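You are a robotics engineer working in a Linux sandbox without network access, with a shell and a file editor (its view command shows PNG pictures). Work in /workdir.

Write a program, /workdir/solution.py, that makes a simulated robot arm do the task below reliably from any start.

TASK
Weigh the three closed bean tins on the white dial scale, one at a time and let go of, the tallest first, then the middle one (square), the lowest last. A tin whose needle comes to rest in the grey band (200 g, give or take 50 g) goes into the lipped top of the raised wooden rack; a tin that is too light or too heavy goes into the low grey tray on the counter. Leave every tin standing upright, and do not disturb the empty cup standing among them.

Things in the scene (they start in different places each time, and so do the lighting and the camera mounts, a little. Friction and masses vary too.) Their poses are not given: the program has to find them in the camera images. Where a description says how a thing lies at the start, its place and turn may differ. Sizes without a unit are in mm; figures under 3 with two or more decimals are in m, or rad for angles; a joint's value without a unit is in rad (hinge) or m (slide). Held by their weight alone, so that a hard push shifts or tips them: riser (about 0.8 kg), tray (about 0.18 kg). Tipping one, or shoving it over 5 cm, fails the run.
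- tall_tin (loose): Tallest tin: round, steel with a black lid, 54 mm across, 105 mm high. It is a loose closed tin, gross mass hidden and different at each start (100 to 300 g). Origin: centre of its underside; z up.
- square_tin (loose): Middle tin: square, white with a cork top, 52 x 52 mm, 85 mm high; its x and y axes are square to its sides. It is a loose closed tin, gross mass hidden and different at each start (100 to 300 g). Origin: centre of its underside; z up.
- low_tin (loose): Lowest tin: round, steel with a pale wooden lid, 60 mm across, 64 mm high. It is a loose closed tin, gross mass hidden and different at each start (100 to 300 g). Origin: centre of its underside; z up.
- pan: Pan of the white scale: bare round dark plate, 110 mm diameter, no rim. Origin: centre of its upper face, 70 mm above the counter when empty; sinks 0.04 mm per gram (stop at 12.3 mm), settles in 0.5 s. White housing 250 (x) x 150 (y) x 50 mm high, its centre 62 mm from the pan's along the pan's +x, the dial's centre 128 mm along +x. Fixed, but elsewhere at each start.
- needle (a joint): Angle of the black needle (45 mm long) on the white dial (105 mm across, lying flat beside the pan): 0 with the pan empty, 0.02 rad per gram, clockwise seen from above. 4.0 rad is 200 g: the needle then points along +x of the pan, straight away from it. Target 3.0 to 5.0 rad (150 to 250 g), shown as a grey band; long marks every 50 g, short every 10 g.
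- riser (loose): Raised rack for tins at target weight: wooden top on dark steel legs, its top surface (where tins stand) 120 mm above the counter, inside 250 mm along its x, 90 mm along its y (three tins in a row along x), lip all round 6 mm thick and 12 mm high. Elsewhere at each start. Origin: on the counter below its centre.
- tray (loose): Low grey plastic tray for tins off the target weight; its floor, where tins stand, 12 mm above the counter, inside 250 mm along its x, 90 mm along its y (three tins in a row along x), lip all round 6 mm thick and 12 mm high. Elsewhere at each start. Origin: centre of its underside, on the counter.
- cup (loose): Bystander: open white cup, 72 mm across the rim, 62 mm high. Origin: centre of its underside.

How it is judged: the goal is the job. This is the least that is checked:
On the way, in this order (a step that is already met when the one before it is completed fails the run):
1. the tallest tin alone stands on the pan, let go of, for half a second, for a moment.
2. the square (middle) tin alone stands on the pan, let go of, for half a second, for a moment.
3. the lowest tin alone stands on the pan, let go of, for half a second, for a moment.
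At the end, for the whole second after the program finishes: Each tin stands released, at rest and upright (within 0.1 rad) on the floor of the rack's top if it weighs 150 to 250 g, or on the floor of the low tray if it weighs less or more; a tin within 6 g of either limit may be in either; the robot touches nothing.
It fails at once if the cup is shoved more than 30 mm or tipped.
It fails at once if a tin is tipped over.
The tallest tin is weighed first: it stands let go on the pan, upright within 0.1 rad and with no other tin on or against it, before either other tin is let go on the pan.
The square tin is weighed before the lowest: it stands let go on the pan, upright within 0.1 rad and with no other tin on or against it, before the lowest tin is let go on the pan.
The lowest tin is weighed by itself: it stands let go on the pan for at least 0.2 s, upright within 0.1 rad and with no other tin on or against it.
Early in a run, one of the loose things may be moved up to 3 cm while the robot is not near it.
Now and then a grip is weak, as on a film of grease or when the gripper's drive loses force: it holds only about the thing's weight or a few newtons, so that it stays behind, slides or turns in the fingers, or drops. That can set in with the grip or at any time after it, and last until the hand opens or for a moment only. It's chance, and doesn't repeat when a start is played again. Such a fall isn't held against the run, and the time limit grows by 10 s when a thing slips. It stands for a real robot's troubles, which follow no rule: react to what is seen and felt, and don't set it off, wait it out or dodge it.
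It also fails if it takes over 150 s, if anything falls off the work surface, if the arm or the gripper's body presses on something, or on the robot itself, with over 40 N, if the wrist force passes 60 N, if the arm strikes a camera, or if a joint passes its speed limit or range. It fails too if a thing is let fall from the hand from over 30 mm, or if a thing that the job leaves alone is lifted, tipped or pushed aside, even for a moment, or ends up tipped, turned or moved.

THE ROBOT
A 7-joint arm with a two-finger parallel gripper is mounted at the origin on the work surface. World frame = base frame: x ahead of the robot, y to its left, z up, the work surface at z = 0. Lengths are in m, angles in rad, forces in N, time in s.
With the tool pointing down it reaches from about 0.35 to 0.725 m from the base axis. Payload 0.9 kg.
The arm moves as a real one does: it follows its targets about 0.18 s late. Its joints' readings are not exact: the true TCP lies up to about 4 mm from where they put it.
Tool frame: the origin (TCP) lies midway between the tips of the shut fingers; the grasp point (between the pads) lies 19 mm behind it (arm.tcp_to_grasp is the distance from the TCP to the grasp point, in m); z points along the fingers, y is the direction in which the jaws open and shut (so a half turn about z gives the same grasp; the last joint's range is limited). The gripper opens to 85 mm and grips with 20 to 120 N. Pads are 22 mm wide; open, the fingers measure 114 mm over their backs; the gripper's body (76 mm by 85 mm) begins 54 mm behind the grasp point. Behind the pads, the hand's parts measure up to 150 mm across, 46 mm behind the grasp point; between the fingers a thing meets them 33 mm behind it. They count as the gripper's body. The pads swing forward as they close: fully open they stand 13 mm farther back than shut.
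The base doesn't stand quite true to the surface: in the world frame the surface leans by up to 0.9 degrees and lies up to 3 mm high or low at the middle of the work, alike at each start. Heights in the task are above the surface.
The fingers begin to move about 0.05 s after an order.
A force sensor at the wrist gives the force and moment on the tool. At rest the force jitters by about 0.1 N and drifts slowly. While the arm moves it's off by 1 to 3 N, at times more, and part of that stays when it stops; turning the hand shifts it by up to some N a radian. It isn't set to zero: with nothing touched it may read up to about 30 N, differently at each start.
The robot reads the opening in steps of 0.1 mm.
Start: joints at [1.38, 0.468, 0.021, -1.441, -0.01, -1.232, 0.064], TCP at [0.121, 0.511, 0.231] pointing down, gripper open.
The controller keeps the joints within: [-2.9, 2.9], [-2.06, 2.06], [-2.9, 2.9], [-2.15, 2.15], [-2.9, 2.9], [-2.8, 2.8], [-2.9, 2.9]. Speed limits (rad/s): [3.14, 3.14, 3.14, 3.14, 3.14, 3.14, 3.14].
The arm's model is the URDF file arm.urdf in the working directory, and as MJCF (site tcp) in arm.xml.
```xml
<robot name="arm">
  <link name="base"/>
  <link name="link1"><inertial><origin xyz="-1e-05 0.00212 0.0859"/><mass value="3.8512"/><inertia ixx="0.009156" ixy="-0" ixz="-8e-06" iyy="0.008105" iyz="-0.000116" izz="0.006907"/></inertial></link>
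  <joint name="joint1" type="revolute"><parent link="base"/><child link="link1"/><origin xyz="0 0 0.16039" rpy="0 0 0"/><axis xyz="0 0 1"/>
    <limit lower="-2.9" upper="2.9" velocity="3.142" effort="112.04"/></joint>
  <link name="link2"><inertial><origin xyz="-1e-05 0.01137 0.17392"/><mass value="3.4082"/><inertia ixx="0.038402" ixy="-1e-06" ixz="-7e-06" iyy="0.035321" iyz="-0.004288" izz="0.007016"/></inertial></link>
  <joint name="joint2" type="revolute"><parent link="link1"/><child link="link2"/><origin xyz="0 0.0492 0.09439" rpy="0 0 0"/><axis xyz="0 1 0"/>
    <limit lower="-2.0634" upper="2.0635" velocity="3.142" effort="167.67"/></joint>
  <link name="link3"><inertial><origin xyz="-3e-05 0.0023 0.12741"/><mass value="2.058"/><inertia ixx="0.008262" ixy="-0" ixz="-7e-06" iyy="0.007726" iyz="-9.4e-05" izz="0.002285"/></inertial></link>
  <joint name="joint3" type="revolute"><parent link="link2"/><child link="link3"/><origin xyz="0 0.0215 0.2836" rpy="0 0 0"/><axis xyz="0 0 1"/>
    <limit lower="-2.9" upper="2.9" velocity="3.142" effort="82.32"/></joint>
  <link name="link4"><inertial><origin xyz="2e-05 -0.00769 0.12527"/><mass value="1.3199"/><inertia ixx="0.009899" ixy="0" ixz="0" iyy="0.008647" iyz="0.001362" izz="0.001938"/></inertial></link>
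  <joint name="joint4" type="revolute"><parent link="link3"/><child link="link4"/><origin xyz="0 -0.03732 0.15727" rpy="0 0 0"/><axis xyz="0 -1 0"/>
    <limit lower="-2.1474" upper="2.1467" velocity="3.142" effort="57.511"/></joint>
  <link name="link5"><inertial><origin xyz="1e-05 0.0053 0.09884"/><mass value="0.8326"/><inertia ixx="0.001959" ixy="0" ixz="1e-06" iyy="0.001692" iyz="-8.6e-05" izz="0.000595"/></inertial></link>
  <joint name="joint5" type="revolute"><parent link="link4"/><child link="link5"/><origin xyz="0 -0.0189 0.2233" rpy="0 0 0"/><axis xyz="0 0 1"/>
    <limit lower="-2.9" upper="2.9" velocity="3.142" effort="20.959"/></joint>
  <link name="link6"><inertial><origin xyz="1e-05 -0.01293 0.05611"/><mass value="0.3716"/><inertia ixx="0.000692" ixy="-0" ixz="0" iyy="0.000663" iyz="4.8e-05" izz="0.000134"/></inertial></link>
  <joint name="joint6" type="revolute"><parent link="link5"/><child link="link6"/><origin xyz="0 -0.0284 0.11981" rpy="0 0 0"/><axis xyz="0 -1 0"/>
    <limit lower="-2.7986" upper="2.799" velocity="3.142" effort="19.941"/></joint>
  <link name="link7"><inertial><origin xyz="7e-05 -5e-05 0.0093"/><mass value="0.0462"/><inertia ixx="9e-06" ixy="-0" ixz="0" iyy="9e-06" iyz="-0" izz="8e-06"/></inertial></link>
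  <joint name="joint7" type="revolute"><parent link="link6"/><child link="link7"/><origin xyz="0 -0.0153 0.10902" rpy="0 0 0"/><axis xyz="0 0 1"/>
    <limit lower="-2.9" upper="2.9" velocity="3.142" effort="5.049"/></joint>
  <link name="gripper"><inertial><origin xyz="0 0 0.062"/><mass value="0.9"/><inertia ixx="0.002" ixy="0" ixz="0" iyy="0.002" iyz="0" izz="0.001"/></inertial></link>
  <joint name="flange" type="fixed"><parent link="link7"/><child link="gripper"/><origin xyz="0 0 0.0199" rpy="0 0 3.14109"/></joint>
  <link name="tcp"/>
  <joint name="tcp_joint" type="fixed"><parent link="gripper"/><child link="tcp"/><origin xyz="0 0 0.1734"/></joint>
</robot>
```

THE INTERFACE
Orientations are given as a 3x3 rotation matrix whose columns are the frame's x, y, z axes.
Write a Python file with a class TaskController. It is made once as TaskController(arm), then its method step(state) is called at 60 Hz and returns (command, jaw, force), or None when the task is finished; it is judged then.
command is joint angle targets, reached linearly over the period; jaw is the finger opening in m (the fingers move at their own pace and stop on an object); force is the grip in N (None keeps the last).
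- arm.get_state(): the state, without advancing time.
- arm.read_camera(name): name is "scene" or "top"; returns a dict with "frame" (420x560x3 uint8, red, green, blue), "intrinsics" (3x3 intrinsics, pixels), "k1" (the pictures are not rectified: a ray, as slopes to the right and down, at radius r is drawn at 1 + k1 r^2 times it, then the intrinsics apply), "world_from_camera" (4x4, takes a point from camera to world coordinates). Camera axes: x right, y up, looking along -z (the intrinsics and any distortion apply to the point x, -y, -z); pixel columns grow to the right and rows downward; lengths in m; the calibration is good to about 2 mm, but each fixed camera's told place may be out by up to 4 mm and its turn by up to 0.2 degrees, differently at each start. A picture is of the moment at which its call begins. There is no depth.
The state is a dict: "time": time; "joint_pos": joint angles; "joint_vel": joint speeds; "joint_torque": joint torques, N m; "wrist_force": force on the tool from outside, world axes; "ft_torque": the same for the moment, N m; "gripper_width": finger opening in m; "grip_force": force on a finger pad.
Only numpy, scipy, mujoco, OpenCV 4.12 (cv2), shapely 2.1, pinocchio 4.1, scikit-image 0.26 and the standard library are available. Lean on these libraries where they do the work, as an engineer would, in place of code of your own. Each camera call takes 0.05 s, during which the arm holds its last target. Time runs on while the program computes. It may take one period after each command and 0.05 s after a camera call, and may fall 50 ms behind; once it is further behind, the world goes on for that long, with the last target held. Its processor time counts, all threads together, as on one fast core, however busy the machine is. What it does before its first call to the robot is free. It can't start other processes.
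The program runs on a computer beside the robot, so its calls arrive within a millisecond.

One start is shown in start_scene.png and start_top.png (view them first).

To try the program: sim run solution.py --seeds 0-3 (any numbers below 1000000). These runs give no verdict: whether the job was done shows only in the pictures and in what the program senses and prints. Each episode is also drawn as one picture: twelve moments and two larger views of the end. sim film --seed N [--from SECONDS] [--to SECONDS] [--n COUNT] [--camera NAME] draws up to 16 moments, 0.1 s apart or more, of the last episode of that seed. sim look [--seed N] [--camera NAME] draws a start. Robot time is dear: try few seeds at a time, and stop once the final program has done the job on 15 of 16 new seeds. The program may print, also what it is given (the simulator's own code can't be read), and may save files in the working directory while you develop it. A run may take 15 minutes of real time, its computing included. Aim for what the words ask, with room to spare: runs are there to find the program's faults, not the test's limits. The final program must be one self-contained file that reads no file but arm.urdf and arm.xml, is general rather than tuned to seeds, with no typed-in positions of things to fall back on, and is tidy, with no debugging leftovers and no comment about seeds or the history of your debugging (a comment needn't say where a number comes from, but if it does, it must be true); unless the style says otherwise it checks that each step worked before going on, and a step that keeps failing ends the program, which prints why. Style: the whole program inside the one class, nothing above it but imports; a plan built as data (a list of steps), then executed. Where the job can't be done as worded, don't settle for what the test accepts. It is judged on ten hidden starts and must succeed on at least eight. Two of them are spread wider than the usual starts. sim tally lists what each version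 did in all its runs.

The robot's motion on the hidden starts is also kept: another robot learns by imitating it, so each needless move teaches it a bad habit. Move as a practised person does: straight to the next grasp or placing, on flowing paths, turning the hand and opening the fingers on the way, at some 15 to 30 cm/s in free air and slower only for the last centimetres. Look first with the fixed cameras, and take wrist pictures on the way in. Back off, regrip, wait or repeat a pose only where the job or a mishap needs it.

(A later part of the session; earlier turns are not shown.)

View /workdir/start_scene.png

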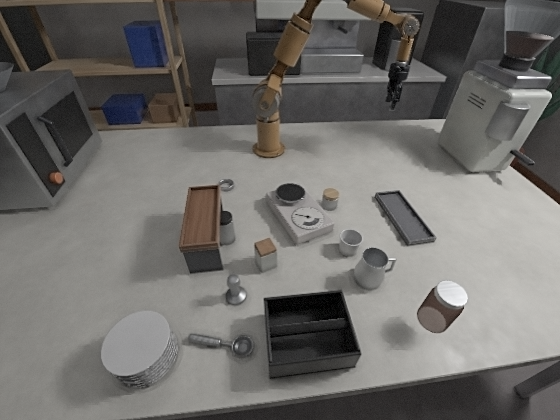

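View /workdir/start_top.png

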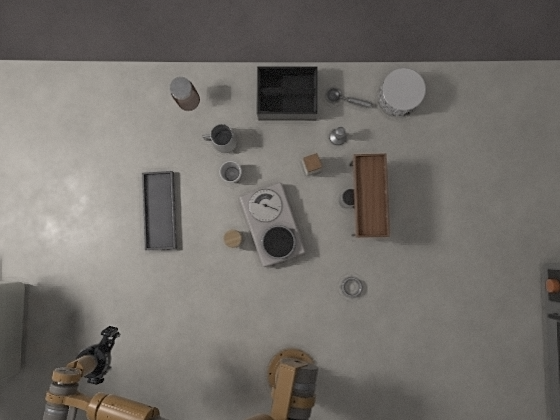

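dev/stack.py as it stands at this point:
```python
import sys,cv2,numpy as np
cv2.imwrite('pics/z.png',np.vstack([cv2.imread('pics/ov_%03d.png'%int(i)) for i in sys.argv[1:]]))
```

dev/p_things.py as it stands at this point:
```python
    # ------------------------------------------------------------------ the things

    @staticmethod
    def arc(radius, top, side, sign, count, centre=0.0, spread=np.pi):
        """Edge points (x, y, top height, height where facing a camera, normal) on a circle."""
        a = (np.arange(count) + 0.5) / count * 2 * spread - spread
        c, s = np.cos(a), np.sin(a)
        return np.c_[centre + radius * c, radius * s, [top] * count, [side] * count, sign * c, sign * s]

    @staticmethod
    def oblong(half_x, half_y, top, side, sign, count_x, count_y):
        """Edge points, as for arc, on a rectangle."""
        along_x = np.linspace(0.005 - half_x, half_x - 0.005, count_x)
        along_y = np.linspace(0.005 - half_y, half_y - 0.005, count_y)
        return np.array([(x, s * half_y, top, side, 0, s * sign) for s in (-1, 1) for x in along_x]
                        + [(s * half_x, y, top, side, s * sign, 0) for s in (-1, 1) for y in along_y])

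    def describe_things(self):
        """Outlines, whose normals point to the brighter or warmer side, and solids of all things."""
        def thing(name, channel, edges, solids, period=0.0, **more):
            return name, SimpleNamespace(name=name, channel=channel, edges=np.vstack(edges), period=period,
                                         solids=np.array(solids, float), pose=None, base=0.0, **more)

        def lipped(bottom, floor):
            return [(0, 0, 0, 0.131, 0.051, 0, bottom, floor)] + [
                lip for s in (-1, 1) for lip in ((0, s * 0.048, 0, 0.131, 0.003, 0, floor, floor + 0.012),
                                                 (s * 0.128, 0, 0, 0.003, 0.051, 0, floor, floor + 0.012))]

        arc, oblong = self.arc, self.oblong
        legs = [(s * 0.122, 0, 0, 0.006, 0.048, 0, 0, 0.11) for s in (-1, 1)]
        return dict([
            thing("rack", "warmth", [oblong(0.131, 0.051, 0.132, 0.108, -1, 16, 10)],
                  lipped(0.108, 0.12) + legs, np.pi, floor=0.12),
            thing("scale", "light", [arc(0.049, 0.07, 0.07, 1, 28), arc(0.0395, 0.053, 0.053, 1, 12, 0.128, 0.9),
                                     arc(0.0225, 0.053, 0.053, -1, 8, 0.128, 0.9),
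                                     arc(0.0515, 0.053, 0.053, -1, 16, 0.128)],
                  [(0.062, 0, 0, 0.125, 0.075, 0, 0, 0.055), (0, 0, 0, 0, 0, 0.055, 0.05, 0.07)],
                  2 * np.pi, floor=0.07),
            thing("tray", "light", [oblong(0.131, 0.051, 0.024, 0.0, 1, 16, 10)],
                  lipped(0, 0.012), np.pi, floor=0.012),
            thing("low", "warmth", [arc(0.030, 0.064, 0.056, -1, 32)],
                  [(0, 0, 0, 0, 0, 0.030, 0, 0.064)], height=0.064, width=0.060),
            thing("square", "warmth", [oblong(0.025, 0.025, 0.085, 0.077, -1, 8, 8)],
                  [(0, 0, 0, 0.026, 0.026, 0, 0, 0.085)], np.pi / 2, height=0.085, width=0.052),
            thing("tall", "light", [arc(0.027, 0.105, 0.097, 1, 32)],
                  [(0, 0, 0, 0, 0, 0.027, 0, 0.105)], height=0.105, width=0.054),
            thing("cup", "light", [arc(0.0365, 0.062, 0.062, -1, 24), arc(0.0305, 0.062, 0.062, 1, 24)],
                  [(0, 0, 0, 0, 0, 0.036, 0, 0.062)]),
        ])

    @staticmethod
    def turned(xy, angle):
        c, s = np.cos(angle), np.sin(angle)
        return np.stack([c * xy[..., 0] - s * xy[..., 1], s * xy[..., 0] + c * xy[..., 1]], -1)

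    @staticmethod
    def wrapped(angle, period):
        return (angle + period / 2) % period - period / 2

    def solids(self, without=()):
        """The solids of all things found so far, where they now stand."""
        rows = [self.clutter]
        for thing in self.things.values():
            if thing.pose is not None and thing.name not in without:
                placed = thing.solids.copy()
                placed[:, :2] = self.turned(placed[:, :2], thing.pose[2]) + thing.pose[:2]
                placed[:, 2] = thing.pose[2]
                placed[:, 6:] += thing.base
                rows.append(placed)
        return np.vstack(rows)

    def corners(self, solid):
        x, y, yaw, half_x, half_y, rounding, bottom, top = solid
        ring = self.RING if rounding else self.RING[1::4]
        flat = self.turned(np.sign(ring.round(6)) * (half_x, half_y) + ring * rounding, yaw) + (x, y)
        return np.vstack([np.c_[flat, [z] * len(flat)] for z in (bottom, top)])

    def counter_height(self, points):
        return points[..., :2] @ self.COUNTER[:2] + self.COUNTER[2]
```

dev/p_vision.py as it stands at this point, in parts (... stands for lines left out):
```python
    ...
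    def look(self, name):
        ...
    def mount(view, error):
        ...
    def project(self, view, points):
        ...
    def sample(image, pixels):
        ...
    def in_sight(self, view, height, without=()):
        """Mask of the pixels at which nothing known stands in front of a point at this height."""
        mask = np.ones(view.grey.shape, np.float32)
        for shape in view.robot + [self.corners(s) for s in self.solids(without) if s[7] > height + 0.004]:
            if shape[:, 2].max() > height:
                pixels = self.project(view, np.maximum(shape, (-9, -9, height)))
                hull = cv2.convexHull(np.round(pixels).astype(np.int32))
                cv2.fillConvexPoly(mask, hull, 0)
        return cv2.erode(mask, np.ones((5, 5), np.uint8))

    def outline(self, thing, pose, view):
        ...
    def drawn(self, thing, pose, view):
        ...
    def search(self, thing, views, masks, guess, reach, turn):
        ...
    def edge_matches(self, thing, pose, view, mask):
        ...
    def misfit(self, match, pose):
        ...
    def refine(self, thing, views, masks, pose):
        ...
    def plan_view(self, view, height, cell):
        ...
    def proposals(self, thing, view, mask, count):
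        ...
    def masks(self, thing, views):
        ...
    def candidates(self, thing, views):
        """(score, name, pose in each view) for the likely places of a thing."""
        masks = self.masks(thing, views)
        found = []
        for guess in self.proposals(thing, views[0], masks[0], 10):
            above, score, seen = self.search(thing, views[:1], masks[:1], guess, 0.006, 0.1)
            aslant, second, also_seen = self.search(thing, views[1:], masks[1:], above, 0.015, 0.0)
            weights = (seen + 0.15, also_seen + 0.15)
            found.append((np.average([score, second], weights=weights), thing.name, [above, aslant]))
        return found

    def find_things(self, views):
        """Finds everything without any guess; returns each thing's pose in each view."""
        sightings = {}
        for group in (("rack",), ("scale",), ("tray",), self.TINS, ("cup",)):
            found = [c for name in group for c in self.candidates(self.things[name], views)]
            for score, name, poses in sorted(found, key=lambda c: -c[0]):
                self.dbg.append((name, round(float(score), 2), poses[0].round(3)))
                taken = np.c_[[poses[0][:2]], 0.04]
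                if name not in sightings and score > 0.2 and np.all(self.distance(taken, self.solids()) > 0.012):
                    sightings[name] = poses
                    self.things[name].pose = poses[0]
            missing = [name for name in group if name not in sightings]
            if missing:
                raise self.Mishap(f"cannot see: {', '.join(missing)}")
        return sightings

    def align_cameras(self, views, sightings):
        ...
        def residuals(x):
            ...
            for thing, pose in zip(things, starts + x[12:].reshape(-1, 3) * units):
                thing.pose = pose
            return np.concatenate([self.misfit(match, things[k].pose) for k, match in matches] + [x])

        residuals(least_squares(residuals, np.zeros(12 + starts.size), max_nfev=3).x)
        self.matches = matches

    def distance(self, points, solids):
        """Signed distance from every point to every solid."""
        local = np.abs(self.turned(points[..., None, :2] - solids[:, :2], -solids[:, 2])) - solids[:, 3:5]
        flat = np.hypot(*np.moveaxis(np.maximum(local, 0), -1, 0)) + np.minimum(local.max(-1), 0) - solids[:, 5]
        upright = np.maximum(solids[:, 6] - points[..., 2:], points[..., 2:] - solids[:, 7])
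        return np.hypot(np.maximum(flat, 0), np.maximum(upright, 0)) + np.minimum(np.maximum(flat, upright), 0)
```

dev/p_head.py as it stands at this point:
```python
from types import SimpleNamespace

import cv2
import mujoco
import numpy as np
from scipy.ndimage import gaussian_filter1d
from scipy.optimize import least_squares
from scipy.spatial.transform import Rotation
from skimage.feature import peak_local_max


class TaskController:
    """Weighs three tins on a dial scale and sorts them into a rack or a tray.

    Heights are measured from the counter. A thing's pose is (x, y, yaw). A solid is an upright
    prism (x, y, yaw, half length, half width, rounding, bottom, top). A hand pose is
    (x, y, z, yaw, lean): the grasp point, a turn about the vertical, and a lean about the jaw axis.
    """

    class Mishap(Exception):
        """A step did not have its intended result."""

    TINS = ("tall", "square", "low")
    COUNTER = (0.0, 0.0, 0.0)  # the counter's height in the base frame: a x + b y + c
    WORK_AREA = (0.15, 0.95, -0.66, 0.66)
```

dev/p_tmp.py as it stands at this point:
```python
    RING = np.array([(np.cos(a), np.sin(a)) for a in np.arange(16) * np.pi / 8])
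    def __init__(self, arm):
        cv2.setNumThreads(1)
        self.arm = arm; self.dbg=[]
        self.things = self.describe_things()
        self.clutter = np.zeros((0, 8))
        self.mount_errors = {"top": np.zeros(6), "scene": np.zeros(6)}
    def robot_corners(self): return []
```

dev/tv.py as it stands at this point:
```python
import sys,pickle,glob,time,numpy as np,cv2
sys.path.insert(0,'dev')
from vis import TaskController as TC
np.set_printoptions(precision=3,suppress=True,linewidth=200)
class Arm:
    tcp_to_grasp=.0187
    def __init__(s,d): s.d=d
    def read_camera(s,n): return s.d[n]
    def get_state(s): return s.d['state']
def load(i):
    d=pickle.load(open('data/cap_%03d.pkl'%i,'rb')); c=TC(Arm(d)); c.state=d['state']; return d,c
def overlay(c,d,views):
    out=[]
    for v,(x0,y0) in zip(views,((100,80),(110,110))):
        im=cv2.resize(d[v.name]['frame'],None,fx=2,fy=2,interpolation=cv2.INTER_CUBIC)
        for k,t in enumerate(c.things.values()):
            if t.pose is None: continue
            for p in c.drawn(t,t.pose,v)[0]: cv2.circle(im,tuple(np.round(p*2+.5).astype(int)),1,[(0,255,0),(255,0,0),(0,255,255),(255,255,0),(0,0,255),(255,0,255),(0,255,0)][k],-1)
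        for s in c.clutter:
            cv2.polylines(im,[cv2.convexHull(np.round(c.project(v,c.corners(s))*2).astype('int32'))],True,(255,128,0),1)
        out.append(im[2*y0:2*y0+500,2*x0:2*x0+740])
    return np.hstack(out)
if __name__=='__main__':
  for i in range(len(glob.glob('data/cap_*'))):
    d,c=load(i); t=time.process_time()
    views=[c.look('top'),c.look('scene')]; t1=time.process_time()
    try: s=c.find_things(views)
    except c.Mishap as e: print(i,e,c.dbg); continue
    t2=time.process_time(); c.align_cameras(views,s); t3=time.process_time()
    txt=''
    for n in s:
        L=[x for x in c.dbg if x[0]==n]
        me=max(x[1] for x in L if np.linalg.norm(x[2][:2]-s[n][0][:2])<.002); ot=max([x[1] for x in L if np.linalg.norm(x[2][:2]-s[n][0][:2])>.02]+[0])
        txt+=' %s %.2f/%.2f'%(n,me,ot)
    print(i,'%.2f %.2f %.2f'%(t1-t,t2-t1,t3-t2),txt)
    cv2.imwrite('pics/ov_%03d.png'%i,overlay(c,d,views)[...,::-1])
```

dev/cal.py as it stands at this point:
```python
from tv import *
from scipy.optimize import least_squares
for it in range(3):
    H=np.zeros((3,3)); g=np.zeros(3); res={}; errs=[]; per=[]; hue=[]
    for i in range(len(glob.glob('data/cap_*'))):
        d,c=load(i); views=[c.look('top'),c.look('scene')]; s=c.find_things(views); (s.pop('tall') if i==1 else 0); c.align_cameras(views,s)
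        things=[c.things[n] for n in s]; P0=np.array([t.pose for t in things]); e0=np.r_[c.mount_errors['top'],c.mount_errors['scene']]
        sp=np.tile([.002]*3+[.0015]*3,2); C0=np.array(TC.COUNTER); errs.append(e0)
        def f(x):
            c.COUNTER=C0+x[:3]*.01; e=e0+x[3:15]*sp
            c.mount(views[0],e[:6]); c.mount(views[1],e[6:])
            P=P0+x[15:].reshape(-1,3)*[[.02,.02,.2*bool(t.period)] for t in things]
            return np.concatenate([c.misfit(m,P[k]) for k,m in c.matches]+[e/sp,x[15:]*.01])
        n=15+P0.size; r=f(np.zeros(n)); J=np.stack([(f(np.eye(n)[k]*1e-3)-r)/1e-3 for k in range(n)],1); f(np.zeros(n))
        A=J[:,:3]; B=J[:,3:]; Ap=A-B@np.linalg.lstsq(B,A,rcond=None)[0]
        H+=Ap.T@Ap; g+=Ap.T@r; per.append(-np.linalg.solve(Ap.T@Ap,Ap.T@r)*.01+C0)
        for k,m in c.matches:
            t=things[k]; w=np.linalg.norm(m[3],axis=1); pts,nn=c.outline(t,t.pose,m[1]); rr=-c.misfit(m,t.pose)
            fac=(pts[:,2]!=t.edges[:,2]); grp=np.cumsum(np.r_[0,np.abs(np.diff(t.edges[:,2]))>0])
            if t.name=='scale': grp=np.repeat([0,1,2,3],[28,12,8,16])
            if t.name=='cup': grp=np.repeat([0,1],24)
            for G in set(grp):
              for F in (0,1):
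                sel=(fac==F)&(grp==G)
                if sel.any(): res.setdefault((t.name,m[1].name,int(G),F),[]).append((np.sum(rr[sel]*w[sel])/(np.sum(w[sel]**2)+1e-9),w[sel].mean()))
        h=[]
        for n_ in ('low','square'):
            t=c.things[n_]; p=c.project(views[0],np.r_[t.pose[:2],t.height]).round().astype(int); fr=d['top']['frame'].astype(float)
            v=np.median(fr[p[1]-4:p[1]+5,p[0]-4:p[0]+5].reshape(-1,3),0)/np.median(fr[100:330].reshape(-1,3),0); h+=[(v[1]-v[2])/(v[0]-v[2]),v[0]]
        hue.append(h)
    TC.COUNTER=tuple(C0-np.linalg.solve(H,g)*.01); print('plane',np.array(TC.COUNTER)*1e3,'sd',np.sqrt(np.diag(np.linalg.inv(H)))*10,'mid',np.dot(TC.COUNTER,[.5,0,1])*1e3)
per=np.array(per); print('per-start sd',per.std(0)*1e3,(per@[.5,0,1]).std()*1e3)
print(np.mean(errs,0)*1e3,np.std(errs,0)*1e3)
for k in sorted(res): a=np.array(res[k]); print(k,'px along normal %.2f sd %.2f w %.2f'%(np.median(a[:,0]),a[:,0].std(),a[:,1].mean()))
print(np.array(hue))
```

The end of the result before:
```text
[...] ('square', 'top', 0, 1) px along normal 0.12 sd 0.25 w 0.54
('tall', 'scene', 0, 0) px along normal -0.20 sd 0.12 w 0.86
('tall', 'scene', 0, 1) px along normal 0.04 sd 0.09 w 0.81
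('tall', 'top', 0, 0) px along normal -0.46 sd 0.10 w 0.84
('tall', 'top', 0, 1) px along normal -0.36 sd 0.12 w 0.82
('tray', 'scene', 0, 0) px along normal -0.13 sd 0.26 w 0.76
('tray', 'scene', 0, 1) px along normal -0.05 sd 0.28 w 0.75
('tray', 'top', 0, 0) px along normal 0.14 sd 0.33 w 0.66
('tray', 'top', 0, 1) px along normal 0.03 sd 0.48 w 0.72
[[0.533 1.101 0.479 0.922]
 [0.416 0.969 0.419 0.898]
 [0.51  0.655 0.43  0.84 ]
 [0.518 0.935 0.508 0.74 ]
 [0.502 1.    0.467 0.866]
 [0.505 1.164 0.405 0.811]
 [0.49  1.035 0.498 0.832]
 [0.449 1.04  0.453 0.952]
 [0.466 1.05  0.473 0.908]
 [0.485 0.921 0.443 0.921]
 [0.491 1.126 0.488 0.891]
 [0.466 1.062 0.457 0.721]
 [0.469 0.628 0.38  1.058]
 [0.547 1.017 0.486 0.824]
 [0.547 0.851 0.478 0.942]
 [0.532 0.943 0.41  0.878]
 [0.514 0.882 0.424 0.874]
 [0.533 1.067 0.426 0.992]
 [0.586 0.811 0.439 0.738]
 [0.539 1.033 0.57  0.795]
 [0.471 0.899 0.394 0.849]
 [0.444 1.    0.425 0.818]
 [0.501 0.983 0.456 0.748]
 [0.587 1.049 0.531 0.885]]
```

```bash
cd /workdir; python - <<'E'
s=open('dev/p_things.py').read()
s=s.replace("oblong(0.131, 0.051, 0.132, 0.108, -1, 16, 10)","oblong(0.1303, 0.0503, 0.132, 0.110, -1, 16, 10)")
s=s.replace("arc(0.049, 0.07","arc(0.0498, 0.07").replace("arc(0.0515,","arc(0.0508,")
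s=s.replace("arc(0.030, 0.064, 0.056","arc(0.0288, 0.064, 0.055").replace("oblong(0.025, 0.025, 0.085, 0.077","oblong(0.0245, 0.0245, 0.085, 0.0775")
s=s.replace("arc(0.027, 0.105, 0.097","arc(0.0259, 0.105, 0.096").replace("arc(0.0365,","arc(0.0378,").replace("arc(0.0305,","arc(0.0292,")
open('dev/p_things.py','w').write(s)
s=open('dev/p_vision.py').read()
old=s[s.index("        found = []\n        for guess in self.proposals"):s.index("    def find_things")]
new='''        larger = SimpleNamespace(**{**vars(thing), "edges": thing.edges * (1.2, 1.2, 1, 1, 1, 1)})
        found = []
        for guess in self.proposals(thing, views[0], masks[0], 10 if thing.name in self.TINS else 4):
            above, score, seen = self.search(thing, views[:1], masks[:1], guess, 0.006, 0.1)
            aslant, second, also_seen = self.search(thing, views[1:], masks[1:], above, 0.015, 0.0)
            too_large = max(0.0, self.search(larger, views[:1], masks[:1], above, 0.006, 0.0)[1] - score)
            score = np.average([score, second], weights=(seen + 0.15, also_seen + 0.15)) - 2 * too_large
            found.append((score, thing.name, [above, aslant]))
        return found

'''
s=s.replace(old,new).replace("np.ones((5, 5), np.uint8))","np.ones((3, 3), np.uint8))")
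s=s.replace("    def distance(self",'''    def find_clutter(self, view):
        """Tall posts that stand for whatever else shows fine detail on the counter."""
        shade = np.log(cv2.GaussianBlur(view.grey, (3, 3), 0.6) + 8)
        window = np.ones((7, 7), np.uint8)
        detail = cv2.morphologyEx(shade, cv2.MORPH_CLOSE, window) - cv2.morphologyEx(shade, cv2.MORPH_OPEN, window)
        detail *= cv2.erode(self.in_sight(view, 0.0), window)
        cell = 0.004
        pixels, grid = self.plan_view(view, 0.06, cell)
        busy = (self.sample(detail, pixels) > 0.25).astype(np.uint8)
        busy = cv2.morphologyEx(busy, cv2.MORPH_CLOSE, window)
        posts = []
        for contour in cv2.findContours(busy, cv2.RETR_EXTERNAL, cv2.CHAIN_APPROX_SIMPLE)[0]:
            if cv2.contourArea(cv2.convexHull(contour)) * cell ** 2 > 0.02 ** 2:
                centre, sides, angle = cv2.minAreaRect(contour)
                half = np.array(sides) * cell / 2 + 0.005
                rounding = min(half.min(), 0.025)
                posts.append((*(grid[0, 0, :2] + np.array(centre) * cell), np.radians(angle),
                              *(half - rounding), rounding, 0, self.CLUTTER_HEIGHT))
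        return np.array(posts).reshape(-1, 8)

    @staticmethod
    def fine_detail(image):
        image = image.astype(np.float32)
        return cv2.GaussianBlur(image, (0, 0), 1.2) - cv2.GaussianBlur(image, (0, 0), 4.0)

    def draw_dial(self):
        """Patterns, a millimetre to the pixel, of the dial's grey band and of the needle at each weight."""
        x, y = np.meshgrid(np.arange(-50, 51), np.arange(-50, 51))
        radius = np.hypot(x, y)
        inside = np.minimum(8.5 - np.abs(radius - 31), (1 - np.abs(np.arctan2(y, x))) * radius)
        needles = []
        for grams in range(314):
            along, across = np.moveaxis(self.turned(np.stack([x, y], -1), 0.02 * grams - 4.0), -1, 0)
            needle = np.clip(np.minimum(2 - np.abs(across), 28 - np.abs(along - 16.5)), 0, 1)
            needles.append(self.fine_detail(needle) * (radius > 7) * (radius < 46))
        return SimpleNamespace(band=self.fine_detail(np.clip(inside + 0.5, 0, 1)) * (radius < 46),
                               hub=self.fine_detail(radius < 5), needles=np.reshape(needles, (314, -1)))

    def read_needle(self, view):
        """The weight in grams that one picture shows, and how clearly it does (0 to 1)."""
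        pose, dial = self.things["scale"].pose, self.dial
        flat = np.stack(np.meshgrid(np.arange(-55, 56), np.arange(-55, 56)), -1) * 1e-3 + (0.128, 0)
        pixels = self.project(view, np.dstack([self.turned(flat, pose[2]) + pose[:2], np.full((111, 111), 0.053)]))
        visible = cv2.erode(self.sample(self.in_sight(view, 0.056), pixels), np.ones((3, 3)))
        ink = self.fine_detail(-np.log(self.sample(view.grey, pixels) + 8)) * visible
        for pattern in (dial.band, dial.hub):
            i, j = cv2.minMaxLoc(cv2.matchTemplate(ink, pattern, cv2.TM_CCORR))[3]
            patch, seen = ink[j:j + 101, i:i + 101], pattern * visible[j:j + 101, i:i + 101]
            patch -= seen * np.sum(patch * seen) / (np.sum(seen ** 2) + 1e-6)
        self.last=(patch,i,j)
        strength = dial.needles @ patch.ravel() / np.sum(dial.needles[0] ** 2)
        grams = int(strength.argmax())
        return grams, strength[grams] - np.roll(strength, -grams)[20:-20].max()

    def distance(self''')
open('dev/p_vision.py','w').write(s)
s=open('dev/p_head.py').read().replace("COUNTER = (0.0, 0.0, 0.0)","CLUTTER_HEIGHT = 0.115\n    COUNTER = (0.0024, 0.0069, -0.0066)")
open('dev/p_head.py','w').write(s)
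s=open('dev/p_tmp.py').read().replace("self.dbg=[]","self.dbg=[]; self.dial=TaskController.__dict__.get('DIAL') or self.draw_dial(); TaskController.DIAL=self.dial")
open('dev/p_tmp.py','w').write(s)
s=open('dev/tv.py').read().replace("    print(i,'%.2f","    c.clutter=c.find_clutter(views[0]); txt+=' '+' '.join('%d %.2f %d,%d'%(*c.read_needle(v),*c.last[1:]) for v in views)\n    print(i,'%.2f")
open('dev/tv.py','w').write(s)
E
cat dev/p_head.py dev/p_things.py dev/p_vision.py dev/p_tmp.py > dev/vis.py; OMP_NUM_THREADS=1 python dev/tv.py; python dev/stack.py 1 4 10;  sed -i "s/(s.pop('tall') if i==1 else 0); //; /print(np.array(hue))/d" dev/cal.py;  OMP_NUM_THREADS=1 python dev/cal.py
```

View /workdir/pics/z.png

```text
0 0.01 0.48 0.21  rack 0.49/0.17 scale 0.64/0.23 tray 0.60/0.48 tall 0.74/0.53 low 0.49/0.46 square 0.47/0.39 cup 0.35/0.22 0 0.23 6,6 313 0.14 1,10
1 0.01 0.45 0.21  rack 0.44/0.17 scale 0.62/0.32 tray 0.55/0.49 tall 0.63/0.42 low 0.48/0.26 square 0.40/0.43 cup 0.43/0.19 2 0.28 6,4 4 0.13 2,5
2 0.01 0.45 0.22  rack 0.48/0.17 scale 0.61/0.25 tray 0.60/0.41 tall 0.75/0.42 low 0.49/0.37 square 0.47/0.43 cup 0.40/0.20 1 0.20 6,5 2 0.30 2,4
3 0.01 0.44 0.23  rack 0.42/0.17 scale 0.64/0.22 tray 0.60/0.44 tall 0.68/0.41 low 0.49/0.35 square 0.43/0.43 cup 0.45/0.26 0 0.20 6,5 1 0.22 2,3
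4 0.01 0.45 0.24  rack 0.46/0.16 scale 0.65/0.39 tray 0.61/0.43 tall 0.73/0.48 square 0.47/0.38 low 0.45/0.44 cup 0.37/0.24 0 0.23 5,4 2 0.22 2,4
5 0.01 0.36 0.17  rack 0.45/0.15 scale 0.65/0.24 tray 0.54/0.43 tall 0.71/0.47 low 0.47/0.39 square 0.46/0.40 cup 0.45/0.16 1 0.25 5,4 5 0.06 3,6
6 0.01 0.31 0.17  rack 0.44/0.16 scale 0.62/0.29 tray 0.56/0.35 tall 0.73/0.38 low 0.45/0.32 square 0.38/0.39 cup 0.48/0.15 0 0.20 6,4 2 0.26 3,3
7 0.01 0.42 0.22  rack 0.45/0.16 scale 0.64/0.36 tray 0.51/0.40 tall 0.69/0.49 square 0.48/0.41 low 0.45/0.37 cup 0.43/0.21 0 0.22 5,5 1 0.09 0,6
8 0.01 0.44 0.19  rack 0.40/0.14 scale 0.61/0.27 tray 0.56/0.35 tall 0.71/0.37 low 0.44/0.40 square 0.42/0.34 cup 0.37/0.17 313 0.21 5,4 0 0.20 1,1
9 0.01 0.30 0.13  rack 0.41/0.14 scale 0.60/0.25 tray 0.59/0.43 tall 0.71/0.43 low 0.49/0.36 square 0.43/0.43 cup 0.29/0.20 0 0.27 5,5 4 0.06 4,6
10 0.01 0.30 0.15  rack 0.43/0.16 scale 0.58/0.30 tray 0.53/0.33 tall 0.63/0.38 square 0.47/0.41 low 0.46/0.41 cup 0.41/0.20 1 0.24 5,4 3 0.14 3,6
11 0.01 0.40 0.34  rack 0.48/0.19 scale 0.66/0.26 tray 0.56/0.34 tall 0.75/0.44 low 0.50/0.40 square 0.45/0.42 cup 0.40/0.22 0 0.28 6,4 1 0.19 3,2
12 0.01 0.42 0.42  rack 0.47/0.16 scale 0.63/0.29 tray 0.57/0.42 tall 0.67/0.31 square 0.46/0.34 low 0.43/0.45 cup 0.47/0.27 0 0.28 5,6 3 0.16 3,6
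13 0.01 0.39 0.22  rack 0.43/0.16 scale 0.58/0.30 tray 0.58/0.43 tall 0.74/0.40 low 0.45/0.34 square 0.44/0.39 cup 0.36/0.23 313 0.23 5,6 2 0.08 3,7
14 0.01 0.33 0.12  rack 0.43/0.16 scale 0.61/0.33 tray 0.51/0.41 tall 0.73/0.41 square 0.45/0.37 low 0.44/0.40 cup 0.31/0.16 0 0.30 5,6 3 0.08 3,7
15 0.01 0.34 0.16  rack 0.52/0.17 scale 0.63/0.31 tray 0.53/0.45 tall 0.73/0.49 low 0.49/0.42 square 0.45/0.36 cup 0.43/0.22 313 0.23 5,6 0 0.16 0,7
16 0.01 0.30 0.15  rack 0.44/0.15 scale 0.65/0.24 tray 0.55/0.38 tall 0.73/0.33 square 0.45/0.35 low 0.44/0.41 cup 0.30/0.25 0 0.21 5,3 0 0.18 0,2
17 0.01 0.35 0.12  rack 0.41/0.18 scale 0.65/0.25 tray 0.59/0.35 tall 0.73/0.45 square 0.47/0.36 low 0.45/0.46 cup 0.36/0.26 313 0.24 5,4 1 0.22 3,3
18 0.01 0.29 0.12  rack 0.44/0.15 scale 0.62/0.20 tray 0.51/0.33 tall 0.72/0.49 square 0.45/0.32 low 0.42/0.39 cup 0.57/0.24 0 0.36 5,3 2 0.23 1,2
19 0.01 0.34 0.15  rack 0.48/0.18 scale 0.60/0.27 tray 0.60/0.48 tall 0.74/0.35 low 0.45/0.31 square 0.43/0.40 cup 0.48/0.17 0 0.23 5,5 5 0.05 4,6
20 0.01 0.42 0.16  rack 0.44/0.15 scale 0.63/0.29 tray 0.64/0.37 tall 0.75/0.47 square 0.45/0.37 low 0.43/0.42 cup 0.31/0.25 0 0.22 6,4 1 0.22 3,2
21 0.01 0.42 0.20  rack 0.46/0.15 scale 0.68/0.24 tray 0.64/0.33 tall 0.72/0.36 square 0.47/0.38 low 0.43/0.36 cup 0.36/0.21 313 0.27 5,4 1 0.18 1,1
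22 0.01 0.39 0.18  rack 0.41/0.15 scale 0.64/0.28 tray 0.61/0.33 tall 0.70/0.44 low 0.42/0.32 square 0.39/0.36 cup 0.42/0.24 0 0.19 6,4 1 0.18 1,2
23 0.01 0.41 0.19  rack 0.44/0.15 scale 0.63/0.21 tray 0.50/0.32 tall 0.69/0.42 low 0.47/0.35 square 0.44/0.40 cup 0.51/0.19 0 0.15 6,4 1 0.25 3,5
plane [ 2.214  6.76  -5.343] sd [1.138 0.62  0.804] mid -4.235966258551555
plane [ 2.44   6.635 -5.238] sd [1.137 0.62  0.803] mid -4.018280221004205
plane [ 2.47   6.636 -5.218] sd [1.137 0.62  0.803] mid -3.983100883579986
per-start sd [4.399 4.337 2.526] 2.4001691959132136
[-0.322  0.157 -0.181  0.246  0.326  0.022  0.393 -0.204  0.109 -0.063 -0.107  0.052] [0.985 0.832 0.742 0.836 0.918 0.606 1.166 0.968 1.229 1.061 0.715 0.746]
('cup', 'scene', 0, 0) px along normal -0.22 sd 0.26 w 0.39
('cup', 'scene', 1, 0) px along normal -0.16 sd 0.18 w 0.62
('cup', 'top', 0, 0) px along normal -0.12 sd 0.22 w 0.42
('cup', 'top', 1, 0) px along normal -0.14 sd 0.25 w 0.77
('low', 'scene', 0, 0) px along normal 0.19 sd 0.13 w 0.49
('low', 'scene', 0, 1) px along normal 0.17 sd 0.15 w 0.51
('low', 'top', 0, 0) px along normal 0.14 sd 0.08 w 0.55
('low', 'top', 0, 1) px along normal 0.15 sd 0.13 w 0.55
('rack', 'scene', 0, 0) px along normal 0.05 sd 0.24 w 0.48
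('rack', 'scene', 0, 1) px along normal 0.12 sd 0.22 w 0.55
('rack', 'top', 0, 0) px along normal 0.04 sd 0.12 w 0.53
('rack', 'top', 0, 1) px along normal 0.02 sd 0.11 w 0.56
('scale', 'scene', 0, 0) px along normal 0.29 sd 0.11 w 0.87
('scale', 'scene', 1, 0) px along normal -0.05 sd 0.12 w 0.81
('scale', 'scene', 2, 0) px along normal -0.02 sd 0.14 w 0.80
('scale', 'scene', 3, 0) px along normal 0.16 sd 0.25 w 0.50
('scale', 'top', 0, 0) px along normal -0.15 sd 0.17 w 0.86
('scale', 'top', 1, 0) px along normal 0.06 sd 0.11 w 0.84
('scale', 'top', 2, 0) px along normal -0.08 sd 0.09 w 0.81
('scale', 'top', 3, 0) px along normal 0.07 sd 0.12 w 0.57
('square', 'scene', 0, 0) px along normal 0.05 sd 0.17 w 0.50
('square', 'scene', 0, 1) px along normal 0.11 sd 0.18 w 0.50
('square', 'top', 0, 0) px along normal 0.07 sd 0.11 w 0.55
('square', 'top', 0, 1) px along normal -0.01 sd 0.23 w 0.54
('tall', 'scene', 0, 0) px along normal 0.04 sd 0.14 w 0.84
('tall', 'scene', 0, 1) px along normal 0.20 sd 0.11 w 0.79
('tall', 'top', 0, 0) px along normal -0.12 sd 0.11 w 0.84
('tall', 'top', 0, 1) px along normal -0.08 sd 0.11 w 0.80
('tray', 'scene', 0, 0) px along normal -0.16 sd 0.27 w 0.76
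('tray', 'scene', 0, 1) px along normal -0.06 sd 0.28 w 0.76
('tray', 'top', 0, 0) px along normal 0.12 sd 0.32 w 0.66
('tray', 'top', 0, 1) px along normal -0.00 sd 0.44 w 0.71
```

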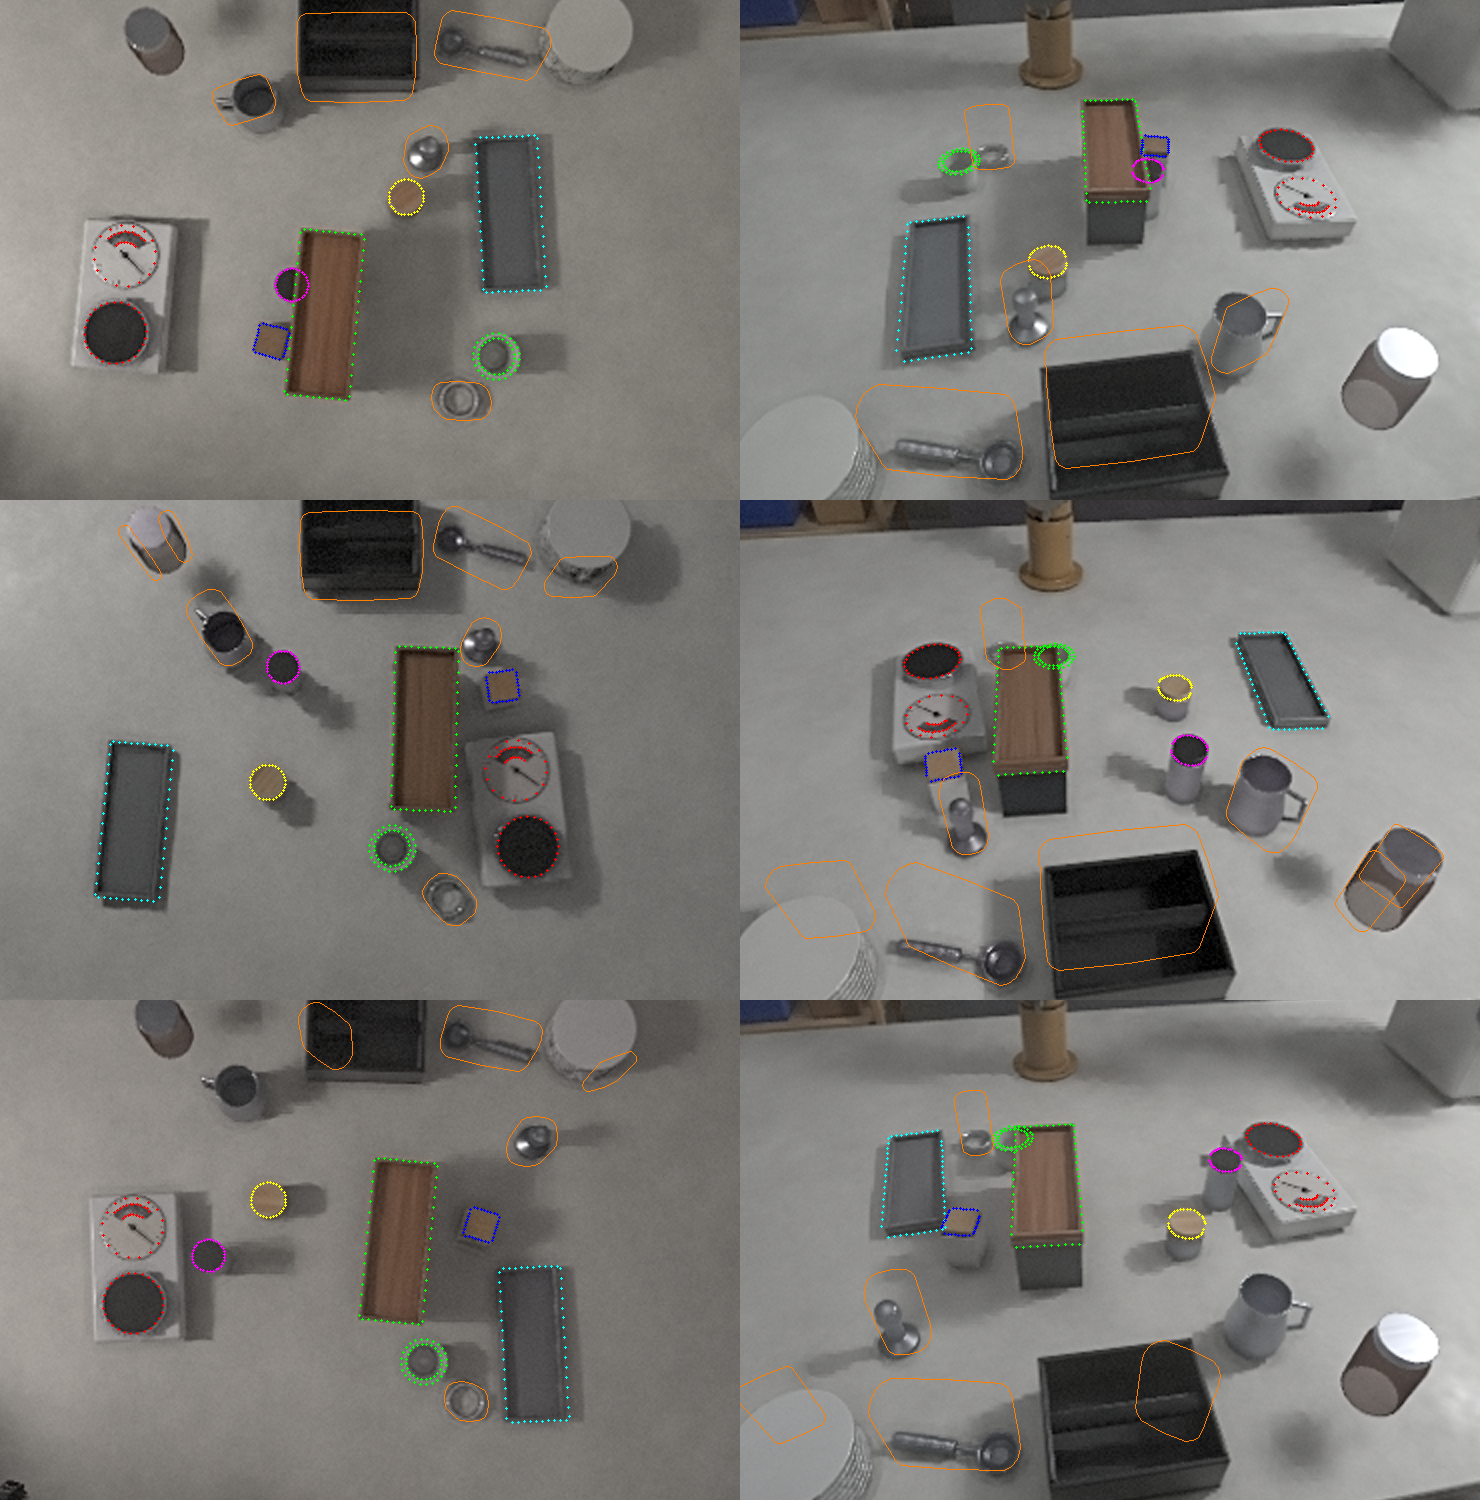

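```bash
cd /workdir; python - <<'E'
s=open('dev/p_vision.py').read()
a=s.index("        pixels = self.project(view, np.dstack"); b=s.index("        strength = dial.needles")
s=s[:a]+'''        heights = np.full((111, 111), self.NEEDLE_HEIGHT)
        pixels = self.project(view, np.dstack([self.turned(flat, pose[2]) + pose[:2], heights]))
        visible = cv2.erode(self.sample(self.in_sight(view, self.NEEDLE_HEIGHT), pixels), np.ones((3, 3)))
        ink = self.fine_detail(-np.log(self.sample(view.grey, pixels) + 8)) * visible
        i, j = cv2.minMaxLoc(cv2.matchTemplate(ink, dial.band, cv2.TM_CCORR))[3]
        patch, band = ink[j:j + 101, i:i + 101], dial.band * visible[j:j + 101, i:i + 101]
        patch -= band * np.sum(patch * band) / (np.sum(band ** 2) + 1e-6)
        self.last=(patch,i,j)
'''+s[b:]
s=s.replace("dial.needles @ patch.ravel()","dial.needles @ ink[5:-5, 5:-5].ravel()")
s=s.replace("hub=self.fine_detail(radius < 5), ","")
s=s.replace('''        detail *= cv2.erode''','''        detail = np.maximum(detail / 0.22, cv2.morphologyEx(shade, cv2.MORPH_GRADIENT, window[:3, :3]) / 0.42)
        detail *= cv2.erode''').replace("pixels) > 0.25)","pixels) > 1)").replace("cell / 2 + 0.005","cell / 2 + 0.008")
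open('dev/p_vision.py','w').write(s)
s=open('dev/p_head.py').read().replace("COUNTER = (0.0024, 0.0069, -0.0066)","NEEDLE_HEIGHT = 0.055\n    COUNTER = (0.0025, 0.0066, -0.0048)")
open('dev/p_head.py','w').write(s)
E
cat dev/p_head.py dev/p_things.py dev/p_vision.py dev/p_tmp.py > dev/vis.py
cat > dev/t3.py <<'E'
from tv import *
R=[];ims=[]
for i in range(24):
    d,c=load(i); views=[c.look('top'),c.look('scene')]; s=c.find_things(views); c.align_cameras(views,s); r=[]
    for h in (.053,.054,.055,.056,.057,.058):
        c.NEEDLE_HEIGHT=h; r.append([c.read_needle(v) for v in views])
    R.append(r); c.clutter=c.find_clutter(views[0]); ims.append(cv2.resize(overlay(c,d,views)[:,:740],None,fx=.55,fy=.55,interpolation=cv2.INTER_AREA))
R=np.array(R); R[...,0]=(R[...,0]+157)%314-157
print(R.mean(0).reshape(6,-1),R.std(0).reshape(6,-1),R.min(0).reshape(6,-1))
cv2.imwrite('pics/z.png',np.vstack([np.hstack(ims[k:k+4]) for k in range(0,24,4)])[...,::-1])
E
OMP_NUM_THREADS=1 python dev/t3.py
```

View /workdir/pics/z.png

```text
[[ -0.917   0.236 -14.583   0.128]
 [ -0.667   0.232  -0.042   0.144]
 [ -0.542   0.237   1.875   0.161]
 [ -0.542   0.239   0.375   0.168]
 [ -0.333   0.24   -3.792   0.165]
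 [ -0.333   0.238  -8.      0.146]] [[ 1.037  0.049 35.782  0.084]
 [ 0.745  0.048 14.918  0.083]
 [ 0.576  0.044  1.364  0.071]
 [ 0.498  0.047  0.992  0.066]
 [ 0.471  0.047 14.045  0.07 ]
 [ 0.471  0.045 19.201  0.072]] [[  -2.       0.14  -102.       0.005]
 [  -2.       0.135  -71.       0.007]
 [  -1.       0.168    0.       0.033]
 [  -1.       0.164   -1.       0.051]
 [  -1.       0.158  -71.       0.013]
 [  -1.       0.153  -72.       0.025]]
```

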